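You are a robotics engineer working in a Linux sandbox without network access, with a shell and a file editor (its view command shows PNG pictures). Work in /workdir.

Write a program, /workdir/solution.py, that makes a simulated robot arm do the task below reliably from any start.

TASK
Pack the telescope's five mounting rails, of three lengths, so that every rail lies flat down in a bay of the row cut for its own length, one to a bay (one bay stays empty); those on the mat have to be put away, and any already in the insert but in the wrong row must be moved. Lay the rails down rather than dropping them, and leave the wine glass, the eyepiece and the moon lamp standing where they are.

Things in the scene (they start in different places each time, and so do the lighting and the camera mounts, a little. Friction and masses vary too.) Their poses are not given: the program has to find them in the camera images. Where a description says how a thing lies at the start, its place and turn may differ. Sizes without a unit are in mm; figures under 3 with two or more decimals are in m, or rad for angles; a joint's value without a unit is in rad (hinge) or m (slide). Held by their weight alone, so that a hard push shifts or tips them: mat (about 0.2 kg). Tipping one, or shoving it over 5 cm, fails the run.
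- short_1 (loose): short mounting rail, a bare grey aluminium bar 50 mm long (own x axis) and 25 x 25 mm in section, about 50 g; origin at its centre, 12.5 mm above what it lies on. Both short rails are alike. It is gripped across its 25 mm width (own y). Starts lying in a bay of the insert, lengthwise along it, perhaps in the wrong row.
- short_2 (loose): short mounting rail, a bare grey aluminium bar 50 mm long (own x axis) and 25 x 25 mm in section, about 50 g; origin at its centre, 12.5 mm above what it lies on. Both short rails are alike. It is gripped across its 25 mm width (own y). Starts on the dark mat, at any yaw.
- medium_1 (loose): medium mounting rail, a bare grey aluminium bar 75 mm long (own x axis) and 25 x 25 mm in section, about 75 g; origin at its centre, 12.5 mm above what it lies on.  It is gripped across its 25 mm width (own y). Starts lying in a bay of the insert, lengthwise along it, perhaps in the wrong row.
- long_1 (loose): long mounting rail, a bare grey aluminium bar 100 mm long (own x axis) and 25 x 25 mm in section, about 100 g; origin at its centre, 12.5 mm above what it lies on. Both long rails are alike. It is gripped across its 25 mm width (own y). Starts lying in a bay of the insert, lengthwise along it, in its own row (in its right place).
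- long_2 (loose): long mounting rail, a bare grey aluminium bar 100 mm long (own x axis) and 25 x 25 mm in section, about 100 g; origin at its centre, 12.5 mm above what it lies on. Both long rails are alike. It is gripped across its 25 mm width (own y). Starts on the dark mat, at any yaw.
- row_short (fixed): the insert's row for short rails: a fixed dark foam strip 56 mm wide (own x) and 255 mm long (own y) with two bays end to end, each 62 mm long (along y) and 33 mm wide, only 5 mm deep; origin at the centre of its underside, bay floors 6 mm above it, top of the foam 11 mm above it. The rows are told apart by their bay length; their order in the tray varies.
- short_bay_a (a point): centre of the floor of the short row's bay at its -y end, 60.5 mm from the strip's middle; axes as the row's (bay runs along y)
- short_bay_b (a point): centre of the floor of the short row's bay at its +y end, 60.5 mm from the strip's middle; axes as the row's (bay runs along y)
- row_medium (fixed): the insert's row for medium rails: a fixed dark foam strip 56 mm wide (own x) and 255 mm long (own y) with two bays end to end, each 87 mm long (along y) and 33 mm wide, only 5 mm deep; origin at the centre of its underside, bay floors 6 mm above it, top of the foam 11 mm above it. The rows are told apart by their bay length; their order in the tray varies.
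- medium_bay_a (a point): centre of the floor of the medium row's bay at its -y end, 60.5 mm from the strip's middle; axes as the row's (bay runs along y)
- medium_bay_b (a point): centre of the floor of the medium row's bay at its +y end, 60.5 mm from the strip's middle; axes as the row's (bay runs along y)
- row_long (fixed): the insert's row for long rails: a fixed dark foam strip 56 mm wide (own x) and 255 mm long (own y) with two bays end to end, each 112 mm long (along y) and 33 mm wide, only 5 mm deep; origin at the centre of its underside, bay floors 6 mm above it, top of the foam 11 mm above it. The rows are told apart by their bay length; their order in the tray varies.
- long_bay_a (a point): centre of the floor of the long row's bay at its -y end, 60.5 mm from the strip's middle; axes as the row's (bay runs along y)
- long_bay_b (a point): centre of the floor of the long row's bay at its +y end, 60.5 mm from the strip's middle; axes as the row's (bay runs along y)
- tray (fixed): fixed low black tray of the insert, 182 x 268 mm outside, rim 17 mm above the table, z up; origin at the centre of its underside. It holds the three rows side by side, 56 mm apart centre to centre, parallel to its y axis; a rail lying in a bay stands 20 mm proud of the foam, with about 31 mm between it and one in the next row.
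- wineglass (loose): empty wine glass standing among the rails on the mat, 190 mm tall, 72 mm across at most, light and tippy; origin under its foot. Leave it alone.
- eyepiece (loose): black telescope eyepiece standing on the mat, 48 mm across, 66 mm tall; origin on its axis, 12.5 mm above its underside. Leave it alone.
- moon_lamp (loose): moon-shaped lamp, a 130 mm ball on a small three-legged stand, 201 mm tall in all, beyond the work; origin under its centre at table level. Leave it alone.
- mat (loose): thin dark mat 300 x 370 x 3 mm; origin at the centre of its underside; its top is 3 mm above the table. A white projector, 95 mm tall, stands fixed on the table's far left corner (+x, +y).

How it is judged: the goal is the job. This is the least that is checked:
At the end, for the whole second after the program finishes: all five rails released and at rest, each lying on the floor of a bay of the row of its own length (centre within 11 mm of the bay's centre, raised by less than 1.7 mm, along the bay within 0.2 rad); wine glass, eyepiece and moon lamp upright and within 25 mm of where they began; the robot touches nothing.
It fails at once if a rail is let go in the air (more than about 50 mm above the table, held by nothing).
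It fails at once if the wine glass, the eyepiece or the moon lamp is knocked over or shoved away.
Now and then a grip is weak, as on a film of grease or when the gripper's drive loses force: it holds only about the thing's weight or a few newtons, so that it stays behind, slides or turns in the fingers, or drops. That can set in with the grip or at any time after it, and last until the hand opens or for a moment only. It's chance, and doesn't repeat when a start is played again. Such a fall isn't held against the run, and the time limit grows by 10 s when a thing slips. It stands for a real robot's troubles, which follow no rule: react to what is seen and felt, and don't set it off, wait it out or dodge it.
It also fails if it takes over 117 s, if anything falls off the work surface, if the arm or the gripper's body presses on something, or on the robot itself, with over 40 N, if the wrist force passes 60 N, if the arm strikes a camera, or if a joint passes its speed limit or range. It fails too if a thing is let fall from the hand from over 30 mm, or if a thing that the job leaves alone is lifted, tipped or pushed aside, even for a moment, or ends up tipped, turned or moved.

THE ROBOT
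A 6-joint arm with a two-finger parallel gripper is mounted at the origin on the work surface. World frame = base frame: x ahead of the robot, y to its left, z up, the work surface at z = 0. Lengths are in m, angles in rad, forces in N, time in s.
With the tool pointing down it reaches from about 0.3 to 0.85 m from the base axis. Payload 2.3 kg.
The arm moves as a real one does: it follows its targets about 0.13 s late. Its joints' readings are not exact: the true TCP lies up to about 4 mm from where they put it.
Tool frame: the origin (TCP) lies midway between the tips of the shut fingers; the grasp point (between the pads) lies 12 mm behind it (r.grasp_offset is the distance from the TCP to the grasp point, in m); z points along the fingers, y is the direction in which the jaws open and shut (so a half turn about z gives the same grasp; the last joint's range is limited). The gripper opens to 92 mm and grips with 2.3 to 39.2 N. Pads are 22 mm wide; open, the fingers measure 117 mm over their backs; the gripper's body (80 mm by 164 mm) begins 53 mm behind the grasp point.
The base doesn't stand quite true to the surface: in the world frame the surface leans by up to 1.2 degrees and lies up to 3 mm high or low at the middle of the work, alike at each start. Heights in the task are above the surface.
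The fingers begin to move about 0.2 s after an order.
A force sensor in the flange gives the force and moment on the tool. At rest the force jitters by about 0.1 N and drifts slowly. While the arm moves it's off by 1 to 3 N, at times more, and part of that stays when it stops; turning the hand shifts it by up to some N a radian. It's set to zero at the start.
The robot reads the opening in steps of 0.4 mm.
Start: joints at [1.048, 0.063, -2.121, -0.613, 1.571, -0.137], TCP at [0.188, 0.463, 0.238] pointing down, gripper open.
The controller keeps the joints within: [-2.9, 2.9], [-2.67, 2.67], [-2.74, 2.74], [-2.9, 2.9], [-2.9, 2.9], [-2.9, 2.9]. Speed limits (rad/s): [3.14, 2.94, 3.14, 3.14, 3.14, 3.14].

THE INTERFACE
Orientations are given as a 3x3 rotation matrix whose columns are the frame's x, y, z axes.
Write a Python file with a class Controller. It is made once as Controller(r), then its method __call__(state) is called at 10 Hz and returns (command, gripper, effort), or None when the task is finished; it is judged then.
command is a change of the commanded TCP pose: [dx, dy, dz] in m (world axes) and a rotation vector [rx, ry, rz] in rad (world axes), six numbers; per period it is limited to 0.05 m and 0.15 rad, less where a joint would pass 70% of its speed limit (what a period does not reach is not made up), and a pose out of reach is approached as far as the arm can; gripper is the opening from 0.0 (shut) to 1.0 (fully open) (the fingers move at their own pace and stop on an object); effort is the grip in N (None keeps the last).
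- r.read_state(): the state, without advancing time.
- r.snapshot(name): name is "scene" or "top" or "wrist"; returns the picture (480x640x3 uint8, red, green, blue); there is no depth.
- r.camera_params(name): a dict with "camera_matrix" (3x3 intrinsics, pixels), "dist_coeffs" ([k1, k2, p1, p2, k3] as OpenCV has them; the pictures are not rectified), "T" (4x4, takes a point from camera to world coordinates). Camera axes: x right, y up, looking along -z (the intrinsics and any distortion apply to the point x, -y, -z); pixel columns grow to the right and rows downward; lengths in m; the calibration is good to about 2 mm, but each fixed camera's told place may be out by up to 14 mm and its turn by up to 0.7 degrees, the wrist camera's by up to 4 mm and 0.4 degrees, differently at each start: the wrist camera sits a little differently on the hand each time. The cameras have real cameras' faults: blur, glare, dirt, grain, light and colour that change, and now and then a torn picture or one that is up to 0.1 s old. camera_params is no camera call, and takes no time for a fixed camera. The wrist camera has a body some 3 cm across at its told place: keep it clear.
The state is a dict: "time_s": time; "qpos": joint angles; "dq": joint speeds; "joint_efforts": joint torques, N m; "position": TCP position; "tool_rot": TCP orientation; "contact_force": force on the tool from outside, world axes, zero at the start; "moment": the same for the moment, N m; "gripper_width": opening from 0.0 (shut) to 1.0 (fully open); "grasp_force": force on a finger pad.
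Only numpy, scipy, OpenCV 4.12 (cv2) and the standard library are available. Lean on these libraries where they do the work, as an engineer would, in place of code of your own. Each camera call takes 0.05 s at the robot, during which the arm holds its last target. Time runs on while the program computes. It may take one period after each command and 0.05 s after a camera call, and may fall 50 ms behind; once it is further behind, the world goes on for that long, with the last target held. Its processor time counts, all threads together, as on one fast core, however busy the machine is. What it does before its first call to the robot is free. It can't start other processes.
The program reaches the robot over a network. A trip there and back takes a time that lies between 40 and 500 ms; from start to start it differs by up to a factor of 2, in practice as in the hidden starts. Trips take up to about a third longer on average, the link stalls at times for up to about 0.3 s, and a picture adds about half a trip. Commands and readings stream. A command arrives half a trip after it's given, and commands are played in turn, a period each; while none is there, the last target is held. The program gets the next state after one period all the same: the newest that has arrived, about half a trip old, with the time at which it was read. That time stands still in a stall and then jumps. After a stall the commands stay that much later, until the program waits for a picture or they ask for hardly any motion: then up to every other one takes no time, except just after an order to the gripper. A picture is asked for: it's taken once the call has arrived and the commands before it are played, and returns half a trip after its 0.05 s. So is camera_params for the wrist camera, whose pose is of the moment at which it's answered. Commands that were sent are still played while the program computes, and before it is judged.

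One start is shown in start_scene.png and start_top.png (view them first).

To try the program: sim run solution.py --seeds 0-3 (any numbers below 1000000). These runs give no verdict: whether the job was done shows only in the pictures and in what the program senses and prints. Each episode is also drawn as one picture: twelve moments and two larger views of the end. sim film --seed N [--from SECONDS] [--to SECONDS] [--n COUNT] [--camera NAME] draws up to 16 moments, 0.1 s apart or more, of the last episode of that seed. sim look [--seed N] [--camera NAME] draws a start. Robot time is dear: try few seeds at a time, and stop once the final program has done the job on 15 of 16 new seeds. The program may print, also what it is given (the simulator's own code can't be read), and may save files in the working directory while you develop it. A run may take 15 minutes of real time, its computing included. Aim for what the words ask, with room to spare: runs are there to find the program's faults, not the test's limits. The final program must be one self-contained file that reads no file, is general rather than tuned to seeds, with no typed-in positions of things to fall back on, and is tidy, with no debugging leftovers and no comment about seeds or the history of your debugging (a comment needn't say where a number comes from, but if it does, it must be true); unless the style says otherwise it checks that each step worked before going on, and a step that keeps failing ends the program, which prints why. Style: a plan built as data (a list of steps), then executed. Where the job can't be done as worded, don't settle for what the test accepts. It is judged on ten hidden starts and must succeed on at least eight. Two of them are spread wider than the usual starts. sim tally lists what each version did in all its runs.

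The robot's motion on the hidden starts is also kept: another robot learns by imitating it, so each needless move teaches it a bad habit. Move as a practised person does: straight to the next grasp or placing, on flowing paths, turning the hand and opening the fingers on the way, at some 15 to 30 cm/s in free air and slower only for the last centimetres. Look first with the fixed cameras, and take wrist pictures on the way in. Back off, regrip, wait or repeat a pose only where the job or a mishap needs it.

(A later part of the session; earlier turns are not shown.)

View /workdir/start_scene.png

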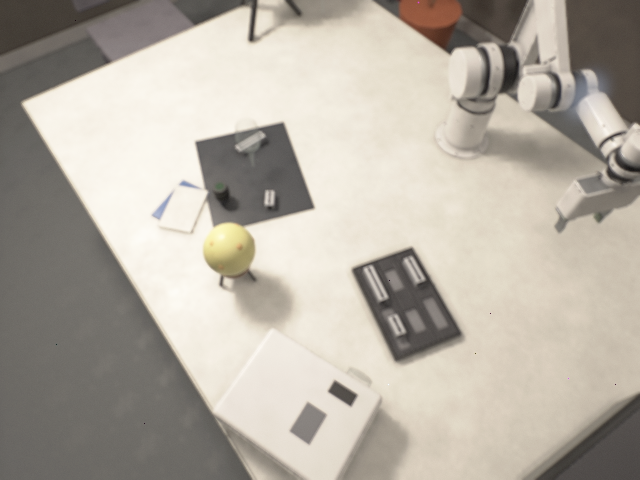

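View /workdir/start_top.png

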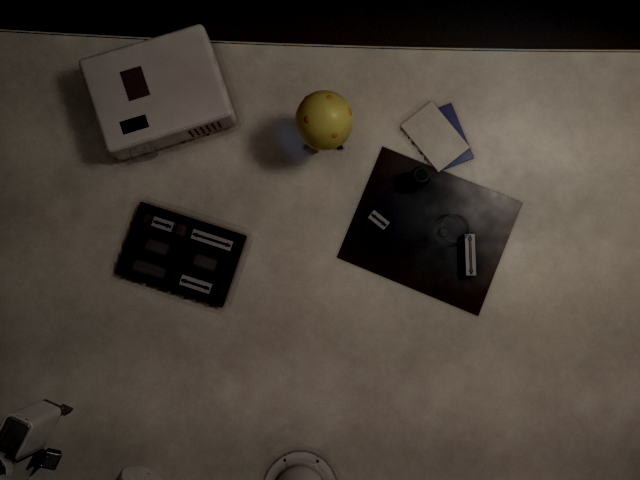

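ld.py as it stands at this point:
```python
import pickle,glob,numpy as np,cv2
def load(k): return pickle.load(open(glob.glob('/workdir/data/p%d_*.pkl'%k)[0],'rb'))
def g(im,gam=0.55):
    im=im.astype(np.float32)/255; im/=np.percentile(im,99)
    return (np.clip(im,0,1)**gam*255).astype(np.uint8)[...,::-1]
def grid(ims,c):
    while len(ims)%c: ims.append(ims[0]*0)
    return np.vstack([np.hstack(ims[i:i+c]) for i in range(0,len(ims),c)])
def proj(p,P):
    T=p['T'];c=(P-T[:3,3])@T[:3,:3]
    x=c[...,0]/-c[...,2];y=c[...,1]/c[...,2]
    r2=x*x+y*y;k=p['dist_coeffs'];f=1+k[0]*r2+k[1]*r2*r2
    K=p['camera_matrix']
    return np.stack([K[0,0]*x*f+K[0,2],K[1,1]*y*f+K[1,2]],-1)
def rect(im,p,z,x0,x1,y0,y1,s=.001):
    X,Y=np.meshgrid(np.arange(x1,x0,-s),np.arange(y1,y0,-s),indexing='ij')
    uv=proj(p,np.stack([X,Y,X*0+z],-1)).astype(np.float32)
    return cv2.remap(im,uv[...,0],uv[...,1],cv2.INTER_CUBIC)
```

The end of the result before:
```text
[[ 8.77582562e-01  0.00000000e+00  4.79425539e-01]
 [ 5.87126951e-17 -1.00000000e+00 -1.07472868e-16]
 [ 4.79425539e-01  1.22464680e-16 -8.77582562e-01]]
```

```bash
cd /workdir; sim run probe2.py --seeds 0; python3 -c "
from ld import *
log,pics,par,st0=pickle.load(open('data/probe2.pkl','rb'))
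cv2.imwrite('pics/a.png',grid([g(p[1],.7) for p in pics if p[0]=='wrist'],3))
cv2.imwrite('pics/b.png',grid([g(p[1],.9) for p in pics if p[0]!='wrist'],3))
np.set_printoptions(precision=4,suppress=True,linewidth=200)
for st,p,R,gg in log[:75]: print('%.2f'%st['time_s'],p,(st['position']-p)*1000,st['contact_force'],'%.3f'%st['gripper_width'],gg)
"
```

View /workdir/pics/a.png

View /workdir/pics/b.png

```text
seed 0: ran (34.13 s)
  peaks (forces smoothed over 0.04 s; joint_speed as a share of its limit): {'wrist_N': 0.94, 'joint_speed': 0.45}
seed 0 drawn, picture: /workdir/pics/film_15_0.png
1 run
0.12 [0.1879 0.4628 0.2379] [-0.0226 -0.0273 -0.0209] [ 0.0598 -0.0691  0.0764] 1.002 1.0
0.61 [0.1883 0.4626 0.2378] [-0.4674  0.1816  0.1136] [0.1202 0.0355 0.1858] 1.002 0.5
0.72 [0.1896 0.4621 0.2374] [-1.766   0.6991  0.5001] [0.0096 0.0317 0.0448] 1.002 0.5
0.81 [0.1918 0.4613 0.2367] [-3.8728  1.5764  1.1923] [ 0.0766 -0.1711  0.0297] 1.002 0.5
0.89 [0.1946 0.4601 0.2359] [-6.7401  2.7393  2.0632] [ 0.0402 -0.1555 -0.055 ] 1.002 0.5
1.03 [0.1982 0.4586 0.2347] [-9.7357  4.0653  3.2731] [0.2568 0.4436 0.2605] 0.944 0.5
1.13 [0.2025 0.4569 0.2334] [-12.085    5.5859   5.0188] [ 0.1931  0.5816 -0.4711] 0.811 0.5
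1.21 [0.2074 0.4549 0.2319] [-15.0154   7.0708   6.3778] [ 0.6305  0.7549 -0.2785] 0.704 0.5
1.30 [0.2129 0.4526 0.2302] [-17.7767   8.0481   6.8385] [-0.8211 -0.1264  0.1023] 0.575 0.5
1.40 [0.219  0.4501 0.2283] [-20.2324   8.7963   7.0321] [ 0.4682  1.4404 -0.7991] 0.509 0.5
1.53 [0.2256 0.4475 0.2263] [-20.9211   9.0485   7.1014] [-0.0719  0.3482 -0.2583] 0.501 0.5
1.60 [0.2326 0.4446 0.2241] [-24.5916  10.5779   8.2941] [ 1.1774  0.9059 -0.1266] 0.501 0.5
1.72 [0.24   0.4416 0.2218] [-25.543   10.9643   8.6062] [ 1.9692  0.702  -0.3793] 0.501 0.5
1.83 [0.2479 0.4384 0.2194] [-26.1452  11.2078   8.7783] [ 2.0995 -0.4036 -0.1242] 0.501 0.5
1.92 [0.256  0.435  0.2169] [-29.439   12.5067   9.7078] [ 3.1298 -0.8152  0.1614] 0.501 0.5
2.02 [0.2644 0.4316 0.2143] [-31.2382  13.3014  10.3748] [ 2.4311 -1.0318  0.0345] 0.501 0.5
2.12 [0.2731 0.4281 0.2116] [-31.8796  13.5743  10.5878] [ 2.2564 -1.2093 -0.2578] 0.501 0.5
2.23 [0.282  0.4245 0.2088] [-32.2492  13.7085  10.641 ] [ 3.2211 -1.3361  0.1773] 0.501 0.5
2.30 [0.291  0.4208 0.2061] [-35.858   15.1615  11.7132] [ 3.7029 -0.9873  0.5571] 0.501 0.5
2.42 [0.3001 0.417  0.2032] [-34.461   14.566   11.2873] [ 4.381  -2.6979 -0.6933] 0.501 0.5
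2.50 [0.3093 0.4133 0.2004] [-37.2746  15.5403  11.928 ] [ 4.2393 -3.3447 -0.6885] 0.501 0.5
2.62 [0.3186 0.4095 0.1975] [-36.5567  14.6845  11.0046] [ 4.9961 -3.9155 -0.2211] 0.501 0.5
2.72 [0.3278 0.4058 0.1947] [-37.0661  14.3977  10.5497] [ 5.568  -2.8863 -1.4968] 0.501 0.5
2.78 [0.3369 0.4021 0.1919] [-40.1344  15.6474  11.4789] [ 6.7057 -4.7118 -1.7437] 0.501 0.5
2.89 [0.3459 0.3984 0.1891] [-39.1587  15.3537  11.3331] [ 5.7029 -6.7444  0.5298] 0.501 0.5
3.02 [0.3548 0.3948 0.1863] [-36.5249  14.2922  10.5214] [ 5.1107 -8.4488  0.9546] 0.501 0.5
3.08 [0.3635 0.3912 0.1837] [-39.8713  15.6289  11.49  ] [ 5.9884 -5.8545  0.6062] 0.501 0.5
3.23 [0.3719 0.3878 0.1811] [-33.8499  13.1832   9.608 ] [ 6.4372 -8.6731 -0.5896] 0.501 0.5
3.29 [0.38   0.3845 0.1785] [-36.751   14.3702  10.5101] [ 5.9177 -8.6288 -0.4616] 0.501 0.5
3.42 [0.3879 0.3813 0.1761] [-32.7636  12.7166   9.2397] [ 4.8894 -9.5298  0.4062] 0.501 0.5
3.51 [0.3953 0.3782 0.1738] [-32.9874  12.8157   9.3224] [ 6.1257 -9.2642 -1.0555] 0.501 0.5
3.62 [0.4023 0.3754 0.1716] [-30.9022  11.9642   8.6606] [  4.6532 -11.0692  -1.4139] 0.501 0.5
3.73 [0.4089 0.3727 0.1696] [-28.4496  10.951    7.8093] [  4.8014 -10.9279  -0.2594] 0.501 0.5
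3.81 [0.415  0.3702 0.1677] [-28.8919  11.1058   7.9566] [  5.0804 -11.8634  -0.6195] 0.501 0.5
3.92 [0.4205 0.368  0.166 ] [-26.2893  10.0989   7.253 ] [  4.4893 -11.5109  -1.0435] 0.501 0.5
4.03 [0.4254 0.366  0.1645] [-23.6063   8.9936   6.3713] [  3.5681 -11.2498   0.0598] 0.501 0.5
4.09 [0.4297 0.3642 0.1632] [-23.4787   8.9274   6.3069] [  3.8695 -12.8385   0.0989] 0.501 0.5
4.23 [0.4333 0.3627 0.1621] [-18.4565   6.8888   4.7257] [  3.3279 -14.1582   0.3729] 0.501 0.5
4.32 [0.4361 0.3616 0.1612] [-16.7498   6.1957   4.2023] [  2.804  -13.0061  -0.3359] 0.501 0.5
4.43 [0.4383 0.3607 0.1605] [-13.1449   4.7298   3.0792] [  2.2349 -13.0929  -0.0627] 0.501 0.5
4.53 [0.4396 0.3602 0.1601] [-10.5576   3.6831   2.2694] [  2.6459 -13.1619  -0.0692] 0.501 0.5
4.62 [0.44 0.36 0.16] [-7.3911  2.3696  1.3028] [  2.3096 -14.2998  -0.1128] 0.501 0.5
4.72 [0.44 0.36 0.16] [-4.2535  1.456   0.8301] [  2.0372 -13.8416  -0.0053] 0.501 0.5
4.80 [0.44 0.36 0.16] [-2.3849  1.03    0.6912] [  1.507  -14.1104  -0.5778] 0.501 0.5
4.93 [0.44 0.36 0.16] [-0.4538  0.4924  0.468 ] [  1.9885 -13.4447  -0.2551] 0.501 0.5
5.49 [0.4422 0.3541 0.1556] [-2.059   6.3959  5.028 ] [  1.5745 -14.2298  -0.1035] 0.501 0.5
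5.58 [0.4478 0.3393 0.1444] [-7.5777 21.1868 16.1638] [  1.4483 -14.1879  -0.2351] 0.501 0.5
5.67 [0.455 0.32  0.13 ] [-14.8034  40.4536  30.609 ] [  1.4098 -14.1244  -0.0277] 0.501 0.5
5.76 [0.4622 0.3007 0.1156] [-20.2217  58.7689  45.188 ] [  1.6787 -13.8933   0.3767] 0.501 0.5
5.88 [0.4678 0.2859 0.1044] [-21.8979  65.8421  51.1669] [  2.2045 -14.131    1.1328] 0.501 0.5
5.98 [0.47 0.28 0.1 ] [-18.4477  54.9602  42.6409] [  2.5633 -12.8403   1.2391] 0.501 0.5
6.09 [0.47 0.28 0.1 ] [-11.666   33.7386  25.8057] [  2.6553 -13.5328  -0.3956] 0.501 0.5
6.18 [0.47 0.28 0.1 ] [-6.7397 17.6349 12.7961] [  1.4455 -14.4371   0.7301] 0.501 0.5
6.29 [0.47 0.28 0.1 ] [-2.3247  4.2161  2.1247] [  1.1134 -15.2228   0.2075] 0.501 0.5
6.80 [0.47 0.28 0.1 ] [0.5859 0.4232 1.2216] [  1.4764 -13.8226  -0.0451] 0.501 0.5
6.88 [0.47 0.28 0.1 ] [0.5493 0.465  1.1749] [  1.4751 -13.9076  -0.2168] 0.501 0.5
7.00 [0.47 0.28 0.1 ] [0.5463 0.5084 1.21  ] [  1.4701 -13.5521  -0.219 ] 0.501 0.5
7.09 [0.47 0.28 0.1 ] [0.5096 0.511  1.1222] [  1.2427 -13.5617  -0.0829] 0.501 0.5
7.20 [0.47 0.28 0.1 ] [0.4389 0.482  0.8973] [  1.8887 -13.4164  -0.1529] 0.501 0.5
7.30 [0.47 0.28 0.1 ] [0.3923 0.4664 0.7229] [  2.2855 -14.2708  -0.5116] 0.501 0.5
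7.41 [0.47 0.28 0.1 ] [0.3486 0.4642 0.634 ] [  2.2019 -13.521   -0.0029] 0.501 0.5
7.48 [0.47 0.28 0.1 ] [0.4266 0.4708 0.7222] [  3.0083 -13.3283  -0.3013] 0.501 0.5
7.60 [0.47 0.28 0.1 ] [0.5074 0.4885 0.7868] [  3.3517 -13.0394  -0.6453] 0.501 0.5
7.71 [0.47 0.28 0.1 ] [0.4996 0.5368 0.8108] [  3.265  -12.2685  -0.4735] 0.501 0.5
7.80 [0.47 0.28 0.1 ] [0.5412 0.5402 0.8611] [  4.0179 -12.0853  -0.0741] 0.501 0.5
7.91 [0.47 0.28 0.1 ] [0.6086 0.5694 0.941 ] [  4.2852 -11.1272   0.4012] 0.501 0.5
7.99 [0.47 0.28 0.1 ] [0.6474 0.5799 0.9539] [  3.5324 -12.4374  -0.2615] 0.501 0.5
8.11 [0.47 0.28 0.1 ] [0.7185 0.6109 1.0335] [  4.9436 -11.1869   0.3177] 0.501 0.5
8.20 [0.47 0.28 0.1 ] [0.6549 0.5708 0.9746] [  4.4753 -10.3439   0.2499] 0.501 0.5
8.28 [0.47 0.28 0.1 ] [0.6048 0.5531 0.9083] [  5.6254 -10.0363   0.    ] 0.501 0.5
8.35 [0.47 0.28 0.1 ] [0.5602 0.5417 0.8603] [  4.9348 -10.7857   0.3693] 0.501 0.5
8.50 [0.47 0.28 0.1 ] [0.5941 0.5356 0.8773] [ 6.0563 -8.2725 -0.1927] 0.501 0.5
8.59 [0.47 0.28 0.1 ] [0.5706 0.5626 0.8591] [ 5.9102 -8.2792 -0.9612] 0.501 0.5
8.69 [0.47 0.28 0.1 ] [0.5812 0.5511 0.8665] [ 5.7282 -7.724  -0.2549] 0.501 0.5
8.79 [0.47 0.28 0.1 ] [0.585  0.5391 0.8705] [ 6.629  -6.7675 -0.231 ] 0.501 0.5
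```

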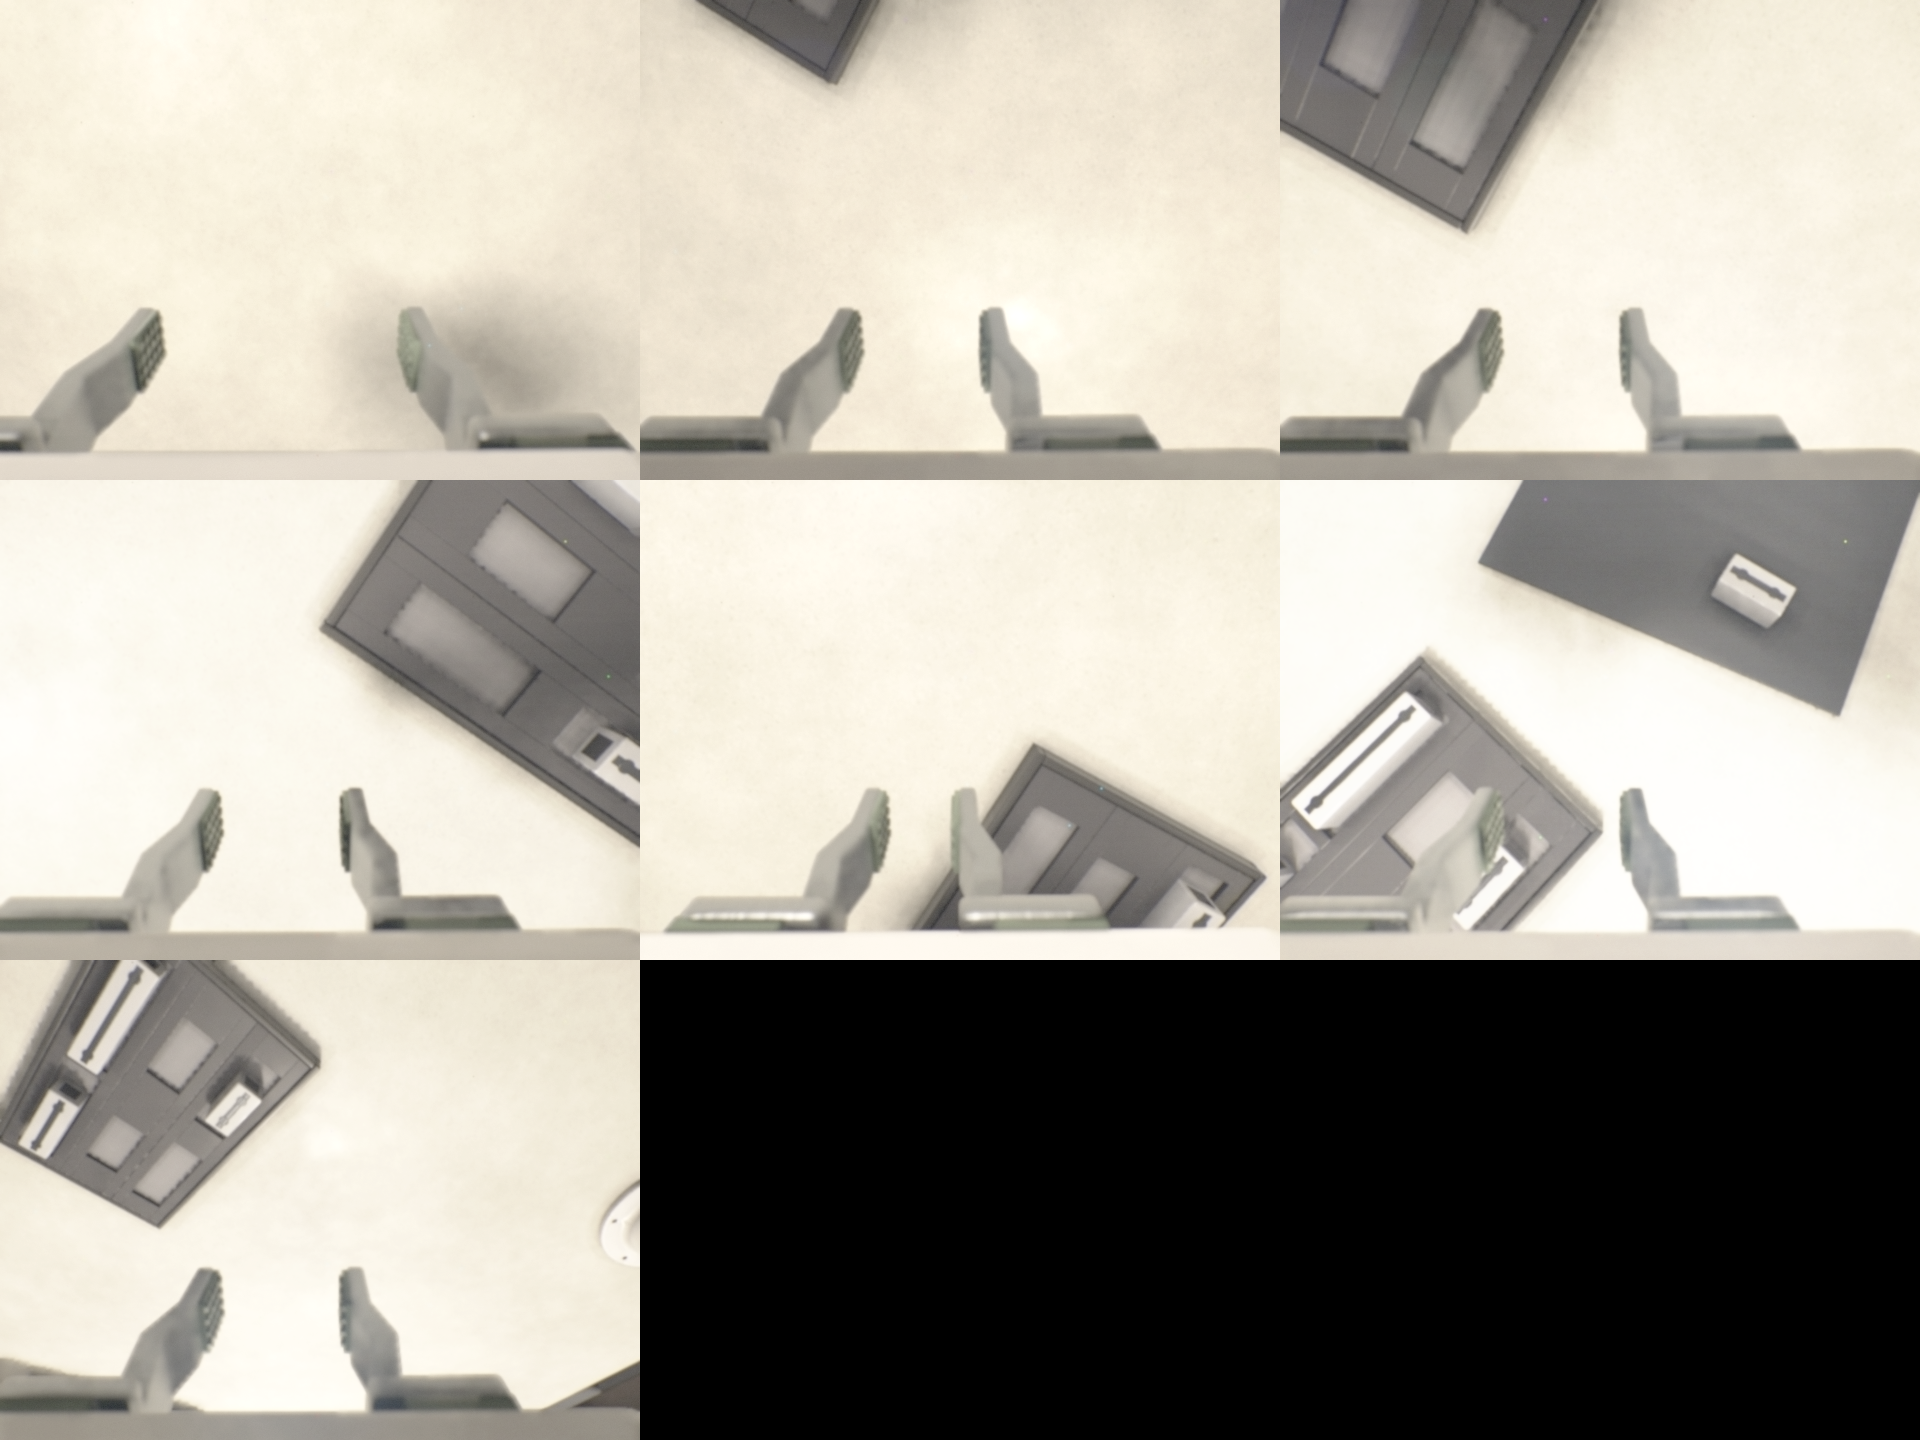

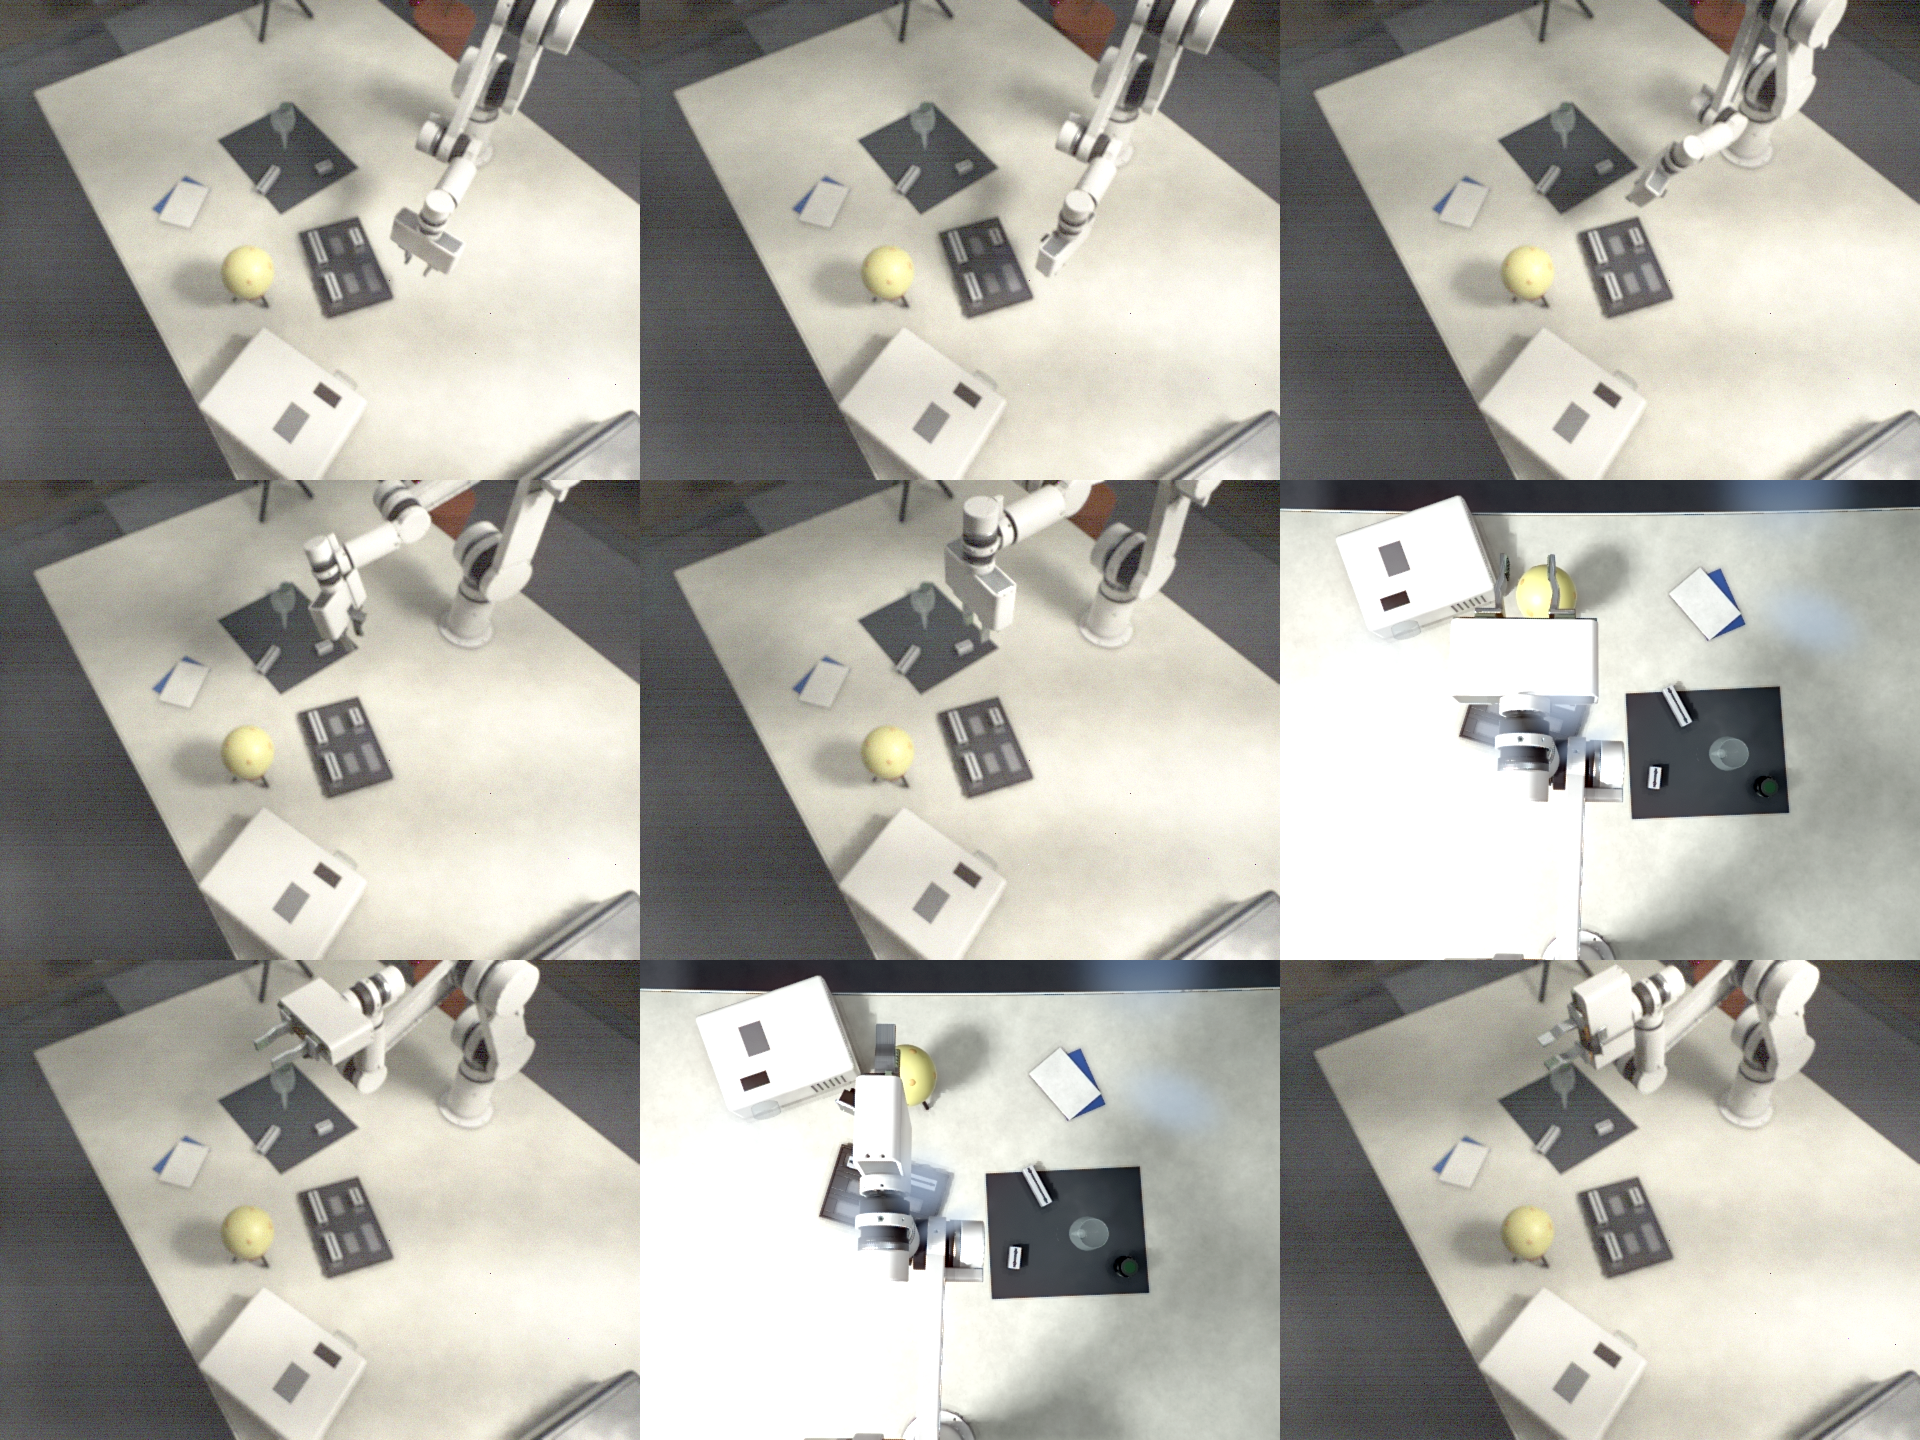

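```bash
cd /workdir; cat > kin.py <<'E'
from ld import *
from scipy.optimize import least_squares
from scipy.spatial.transform import Rotation as Ro
np.set_printoptions(precision=4,suppress=True,linewidth=200)
log,pics,par,st0=pickle.load(open('data/probe2.pkl','rb'))
S=[l[0] for l in log]
Q=np.array([s['qpos'] for s in S]);P=np.array([s['position'] for s in S]);R=np.array([s['tool_rot'] for s in S])
for p in pics: print(p[0],p[2]['qpos'],p[2]['position'])
# product of exponentials with free axes at the start configuration
def fk(x,Q):
    Rr=np.tile(np.eye(3),(len(Q),1,1));t=np.zeros((len(Q),3))
    for j in range(6):
        w=x[6*j:6*j+3];w=w/np.linalg.norm(w);c=x[6*j+3:6*j+6]
        Rj=Ro.from_rotvec(Q[:,j,None]*w).as_matrix()
        t=t+np.einsum('nij,nj->ni',Rr,c-Rj@c);Rr=Rr@Rj
    return Rr,t
q0=Q[0].copy();q0[0]=0;q0[5]=0
def res(x):
    Rr,t=fk(x,Q-q0)
    e=Rr@x[36:39]+t-P
    er=Ro.from_matrix(Rr@Ro.from_rotvec(x[39:42]).as_matrix()@R.transpose(0,2,1)).as_rotvec()
    return np.r_[e.ravel(),er.ravel()*.3,(x-x0)*1e-4]
best=None
import itertools
for sg in itertools.product([1,-1],repeat=4):
    x0=np.r_[0,0,1,0,0,0, 0,sg[0],0,0,0,.2, 0,sg[1],0,0,0,.6, 0,sg[2],0,.3,0,.45, sg[3],0,0,.5,.068,.45, 0,0,-1,.5,.068,.3, .495,.068,.238,np.pi,0,0].astype(float)
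    r=least_squares(res,x0,max_nfev=15)
    if best is None or r.cost<best.cost: best=r
print(best.cost,np.abs(best.fun).max());print(best.x.reshape(7,6));print(q0)
E
python3 kin.py
python3 -c "
from ld import *
log,pics,par,st0=pickle.load(open('data/probe2.pkl','rb'))
o=[]
for n,im,st in pics:
  if n=='top':
    R=st['tool_rot'];p=st['position'];ax=0 if abs(R[1,0])>.5 else 1
    A,Z=np.meshgrid(np.arange(-.15,.15,.0004),np.arange(.05,-.35,-.0004))
    uv=proj(par['top'],p+A[...,None]*R[:,ax]+Z[...,None]*R[:,2]).astype(np.float32)
    r=cv2.remap(im,uv[...,0],uv[...,1],cv2.INTER_CUBIC)[...,::-1].copy()
    for k in range(0,1000,125): cv2.line(r,(0,k),(750,k),(0,0,255))
    for k in range(0,750,125): cv2.line(r,(k,0),(k,1000),(0,0,255))
    o.append(r)
cv2.imwrite('pics/a.png',np.hstack(o))
"
```

View /workdir/pics/a.png

View /workdir/pics/film_15_0.png

```text
wrist [ 1.048   0.0634 -2.1216 -0.6126  1.5708 -0.137 ] [0.1879 0.4628 0.2379]
wrist [ 0.5663  0.3862 -2.0132 -0.828   1.5695  1.8663] [0.4402 0.3605 0.1606]
wrist [ 0.4127  0.4967 -2.1287 -1.0556  1.5693  1.7133] [0.4707 0.2803 0.1012]
wrist [ 0.4132  0.4981 -2.1306 -1.0594  1.5703  0.1128] [0.4701 0.2806 0.1005]
scene [ 0.4132  0.4981 -2.1306 -1.0594  1.5704  0.1128] [0.4701 0.2806 0.1005]
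wrist [ 0.4121  0.4981 -2.1307 -1.0578  1.5722 -1.3879] [0.4699 0.2803 0.1002]
scene [ 0.4121  0.4981 -2.1301 -1.0575  1.5722 -1.388 ] [0.4701 0.2804 0.1003]
wrist [ 0.1069  0.4637 -2.4546 -1.5399  1.1048  1.1612] [0.4802 0.0205 0.1405]
scene [ 0.1069  0.4637 -2.4545 -1.5398  1.1049  1.1612] [0.4802 0.0205 0.1405]
wrist [-0.2388  0.0532 -1.9141 -0.129   1.8694  0.821 ] [0.4801 0.0203 0.2606]
scene [-0.2388  0.0537 -1.9141 -0.1289  1.8696  0.8209] [0.4801 0.0203 0.2604]
scene [ 0.0531  0.2088 -1.2525  0.1094  1.5705  0.0534] [0.5999 0.1002 0.4499]
top [-0.0354  0.5524 -1.5141 -1.9465  1.6059 -0.0043] [0.7199 0.0506 0.6205]
scene [-0.0357  0.5534 -1.5126 -1.9467  1.606  -0.0042] [0.7202 0.0504 0.6206]
top [-0.0357  0.5525 -1.5125 -1.9447  1.6043  1.5666] [0.7202 0.05   0.6208]
scene [-0.0356  0.5524 -1.5125 -1.9444  1.6042  1.5666] [0.7202 0.0501 0.6208]
4.384945907733037e-11 7.698999972766912e-06
[[ 0.      0.      1.     -0.     -0.      0.    ]
 [-0.      1.      0.      0.     -0.      0.277 ]
 [ 0.     -1.      0.      0.0232 -0.      0.643 ]
 [ 0.      1.     -0.      0.2841 -0.      0.4591]
 [ 1.      0.     -0.0016  0.5     0.0683  0.4587]
 [-0.0016 -0.     -1.      0.4949  0.0683  0.3   ]
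 [ 0.4948  0.0683  0.2379  3.1416  0.     -0.0026]]
[ 0.      0.0634 -2.1216 -0.6125  1.5708  0.    ]
```

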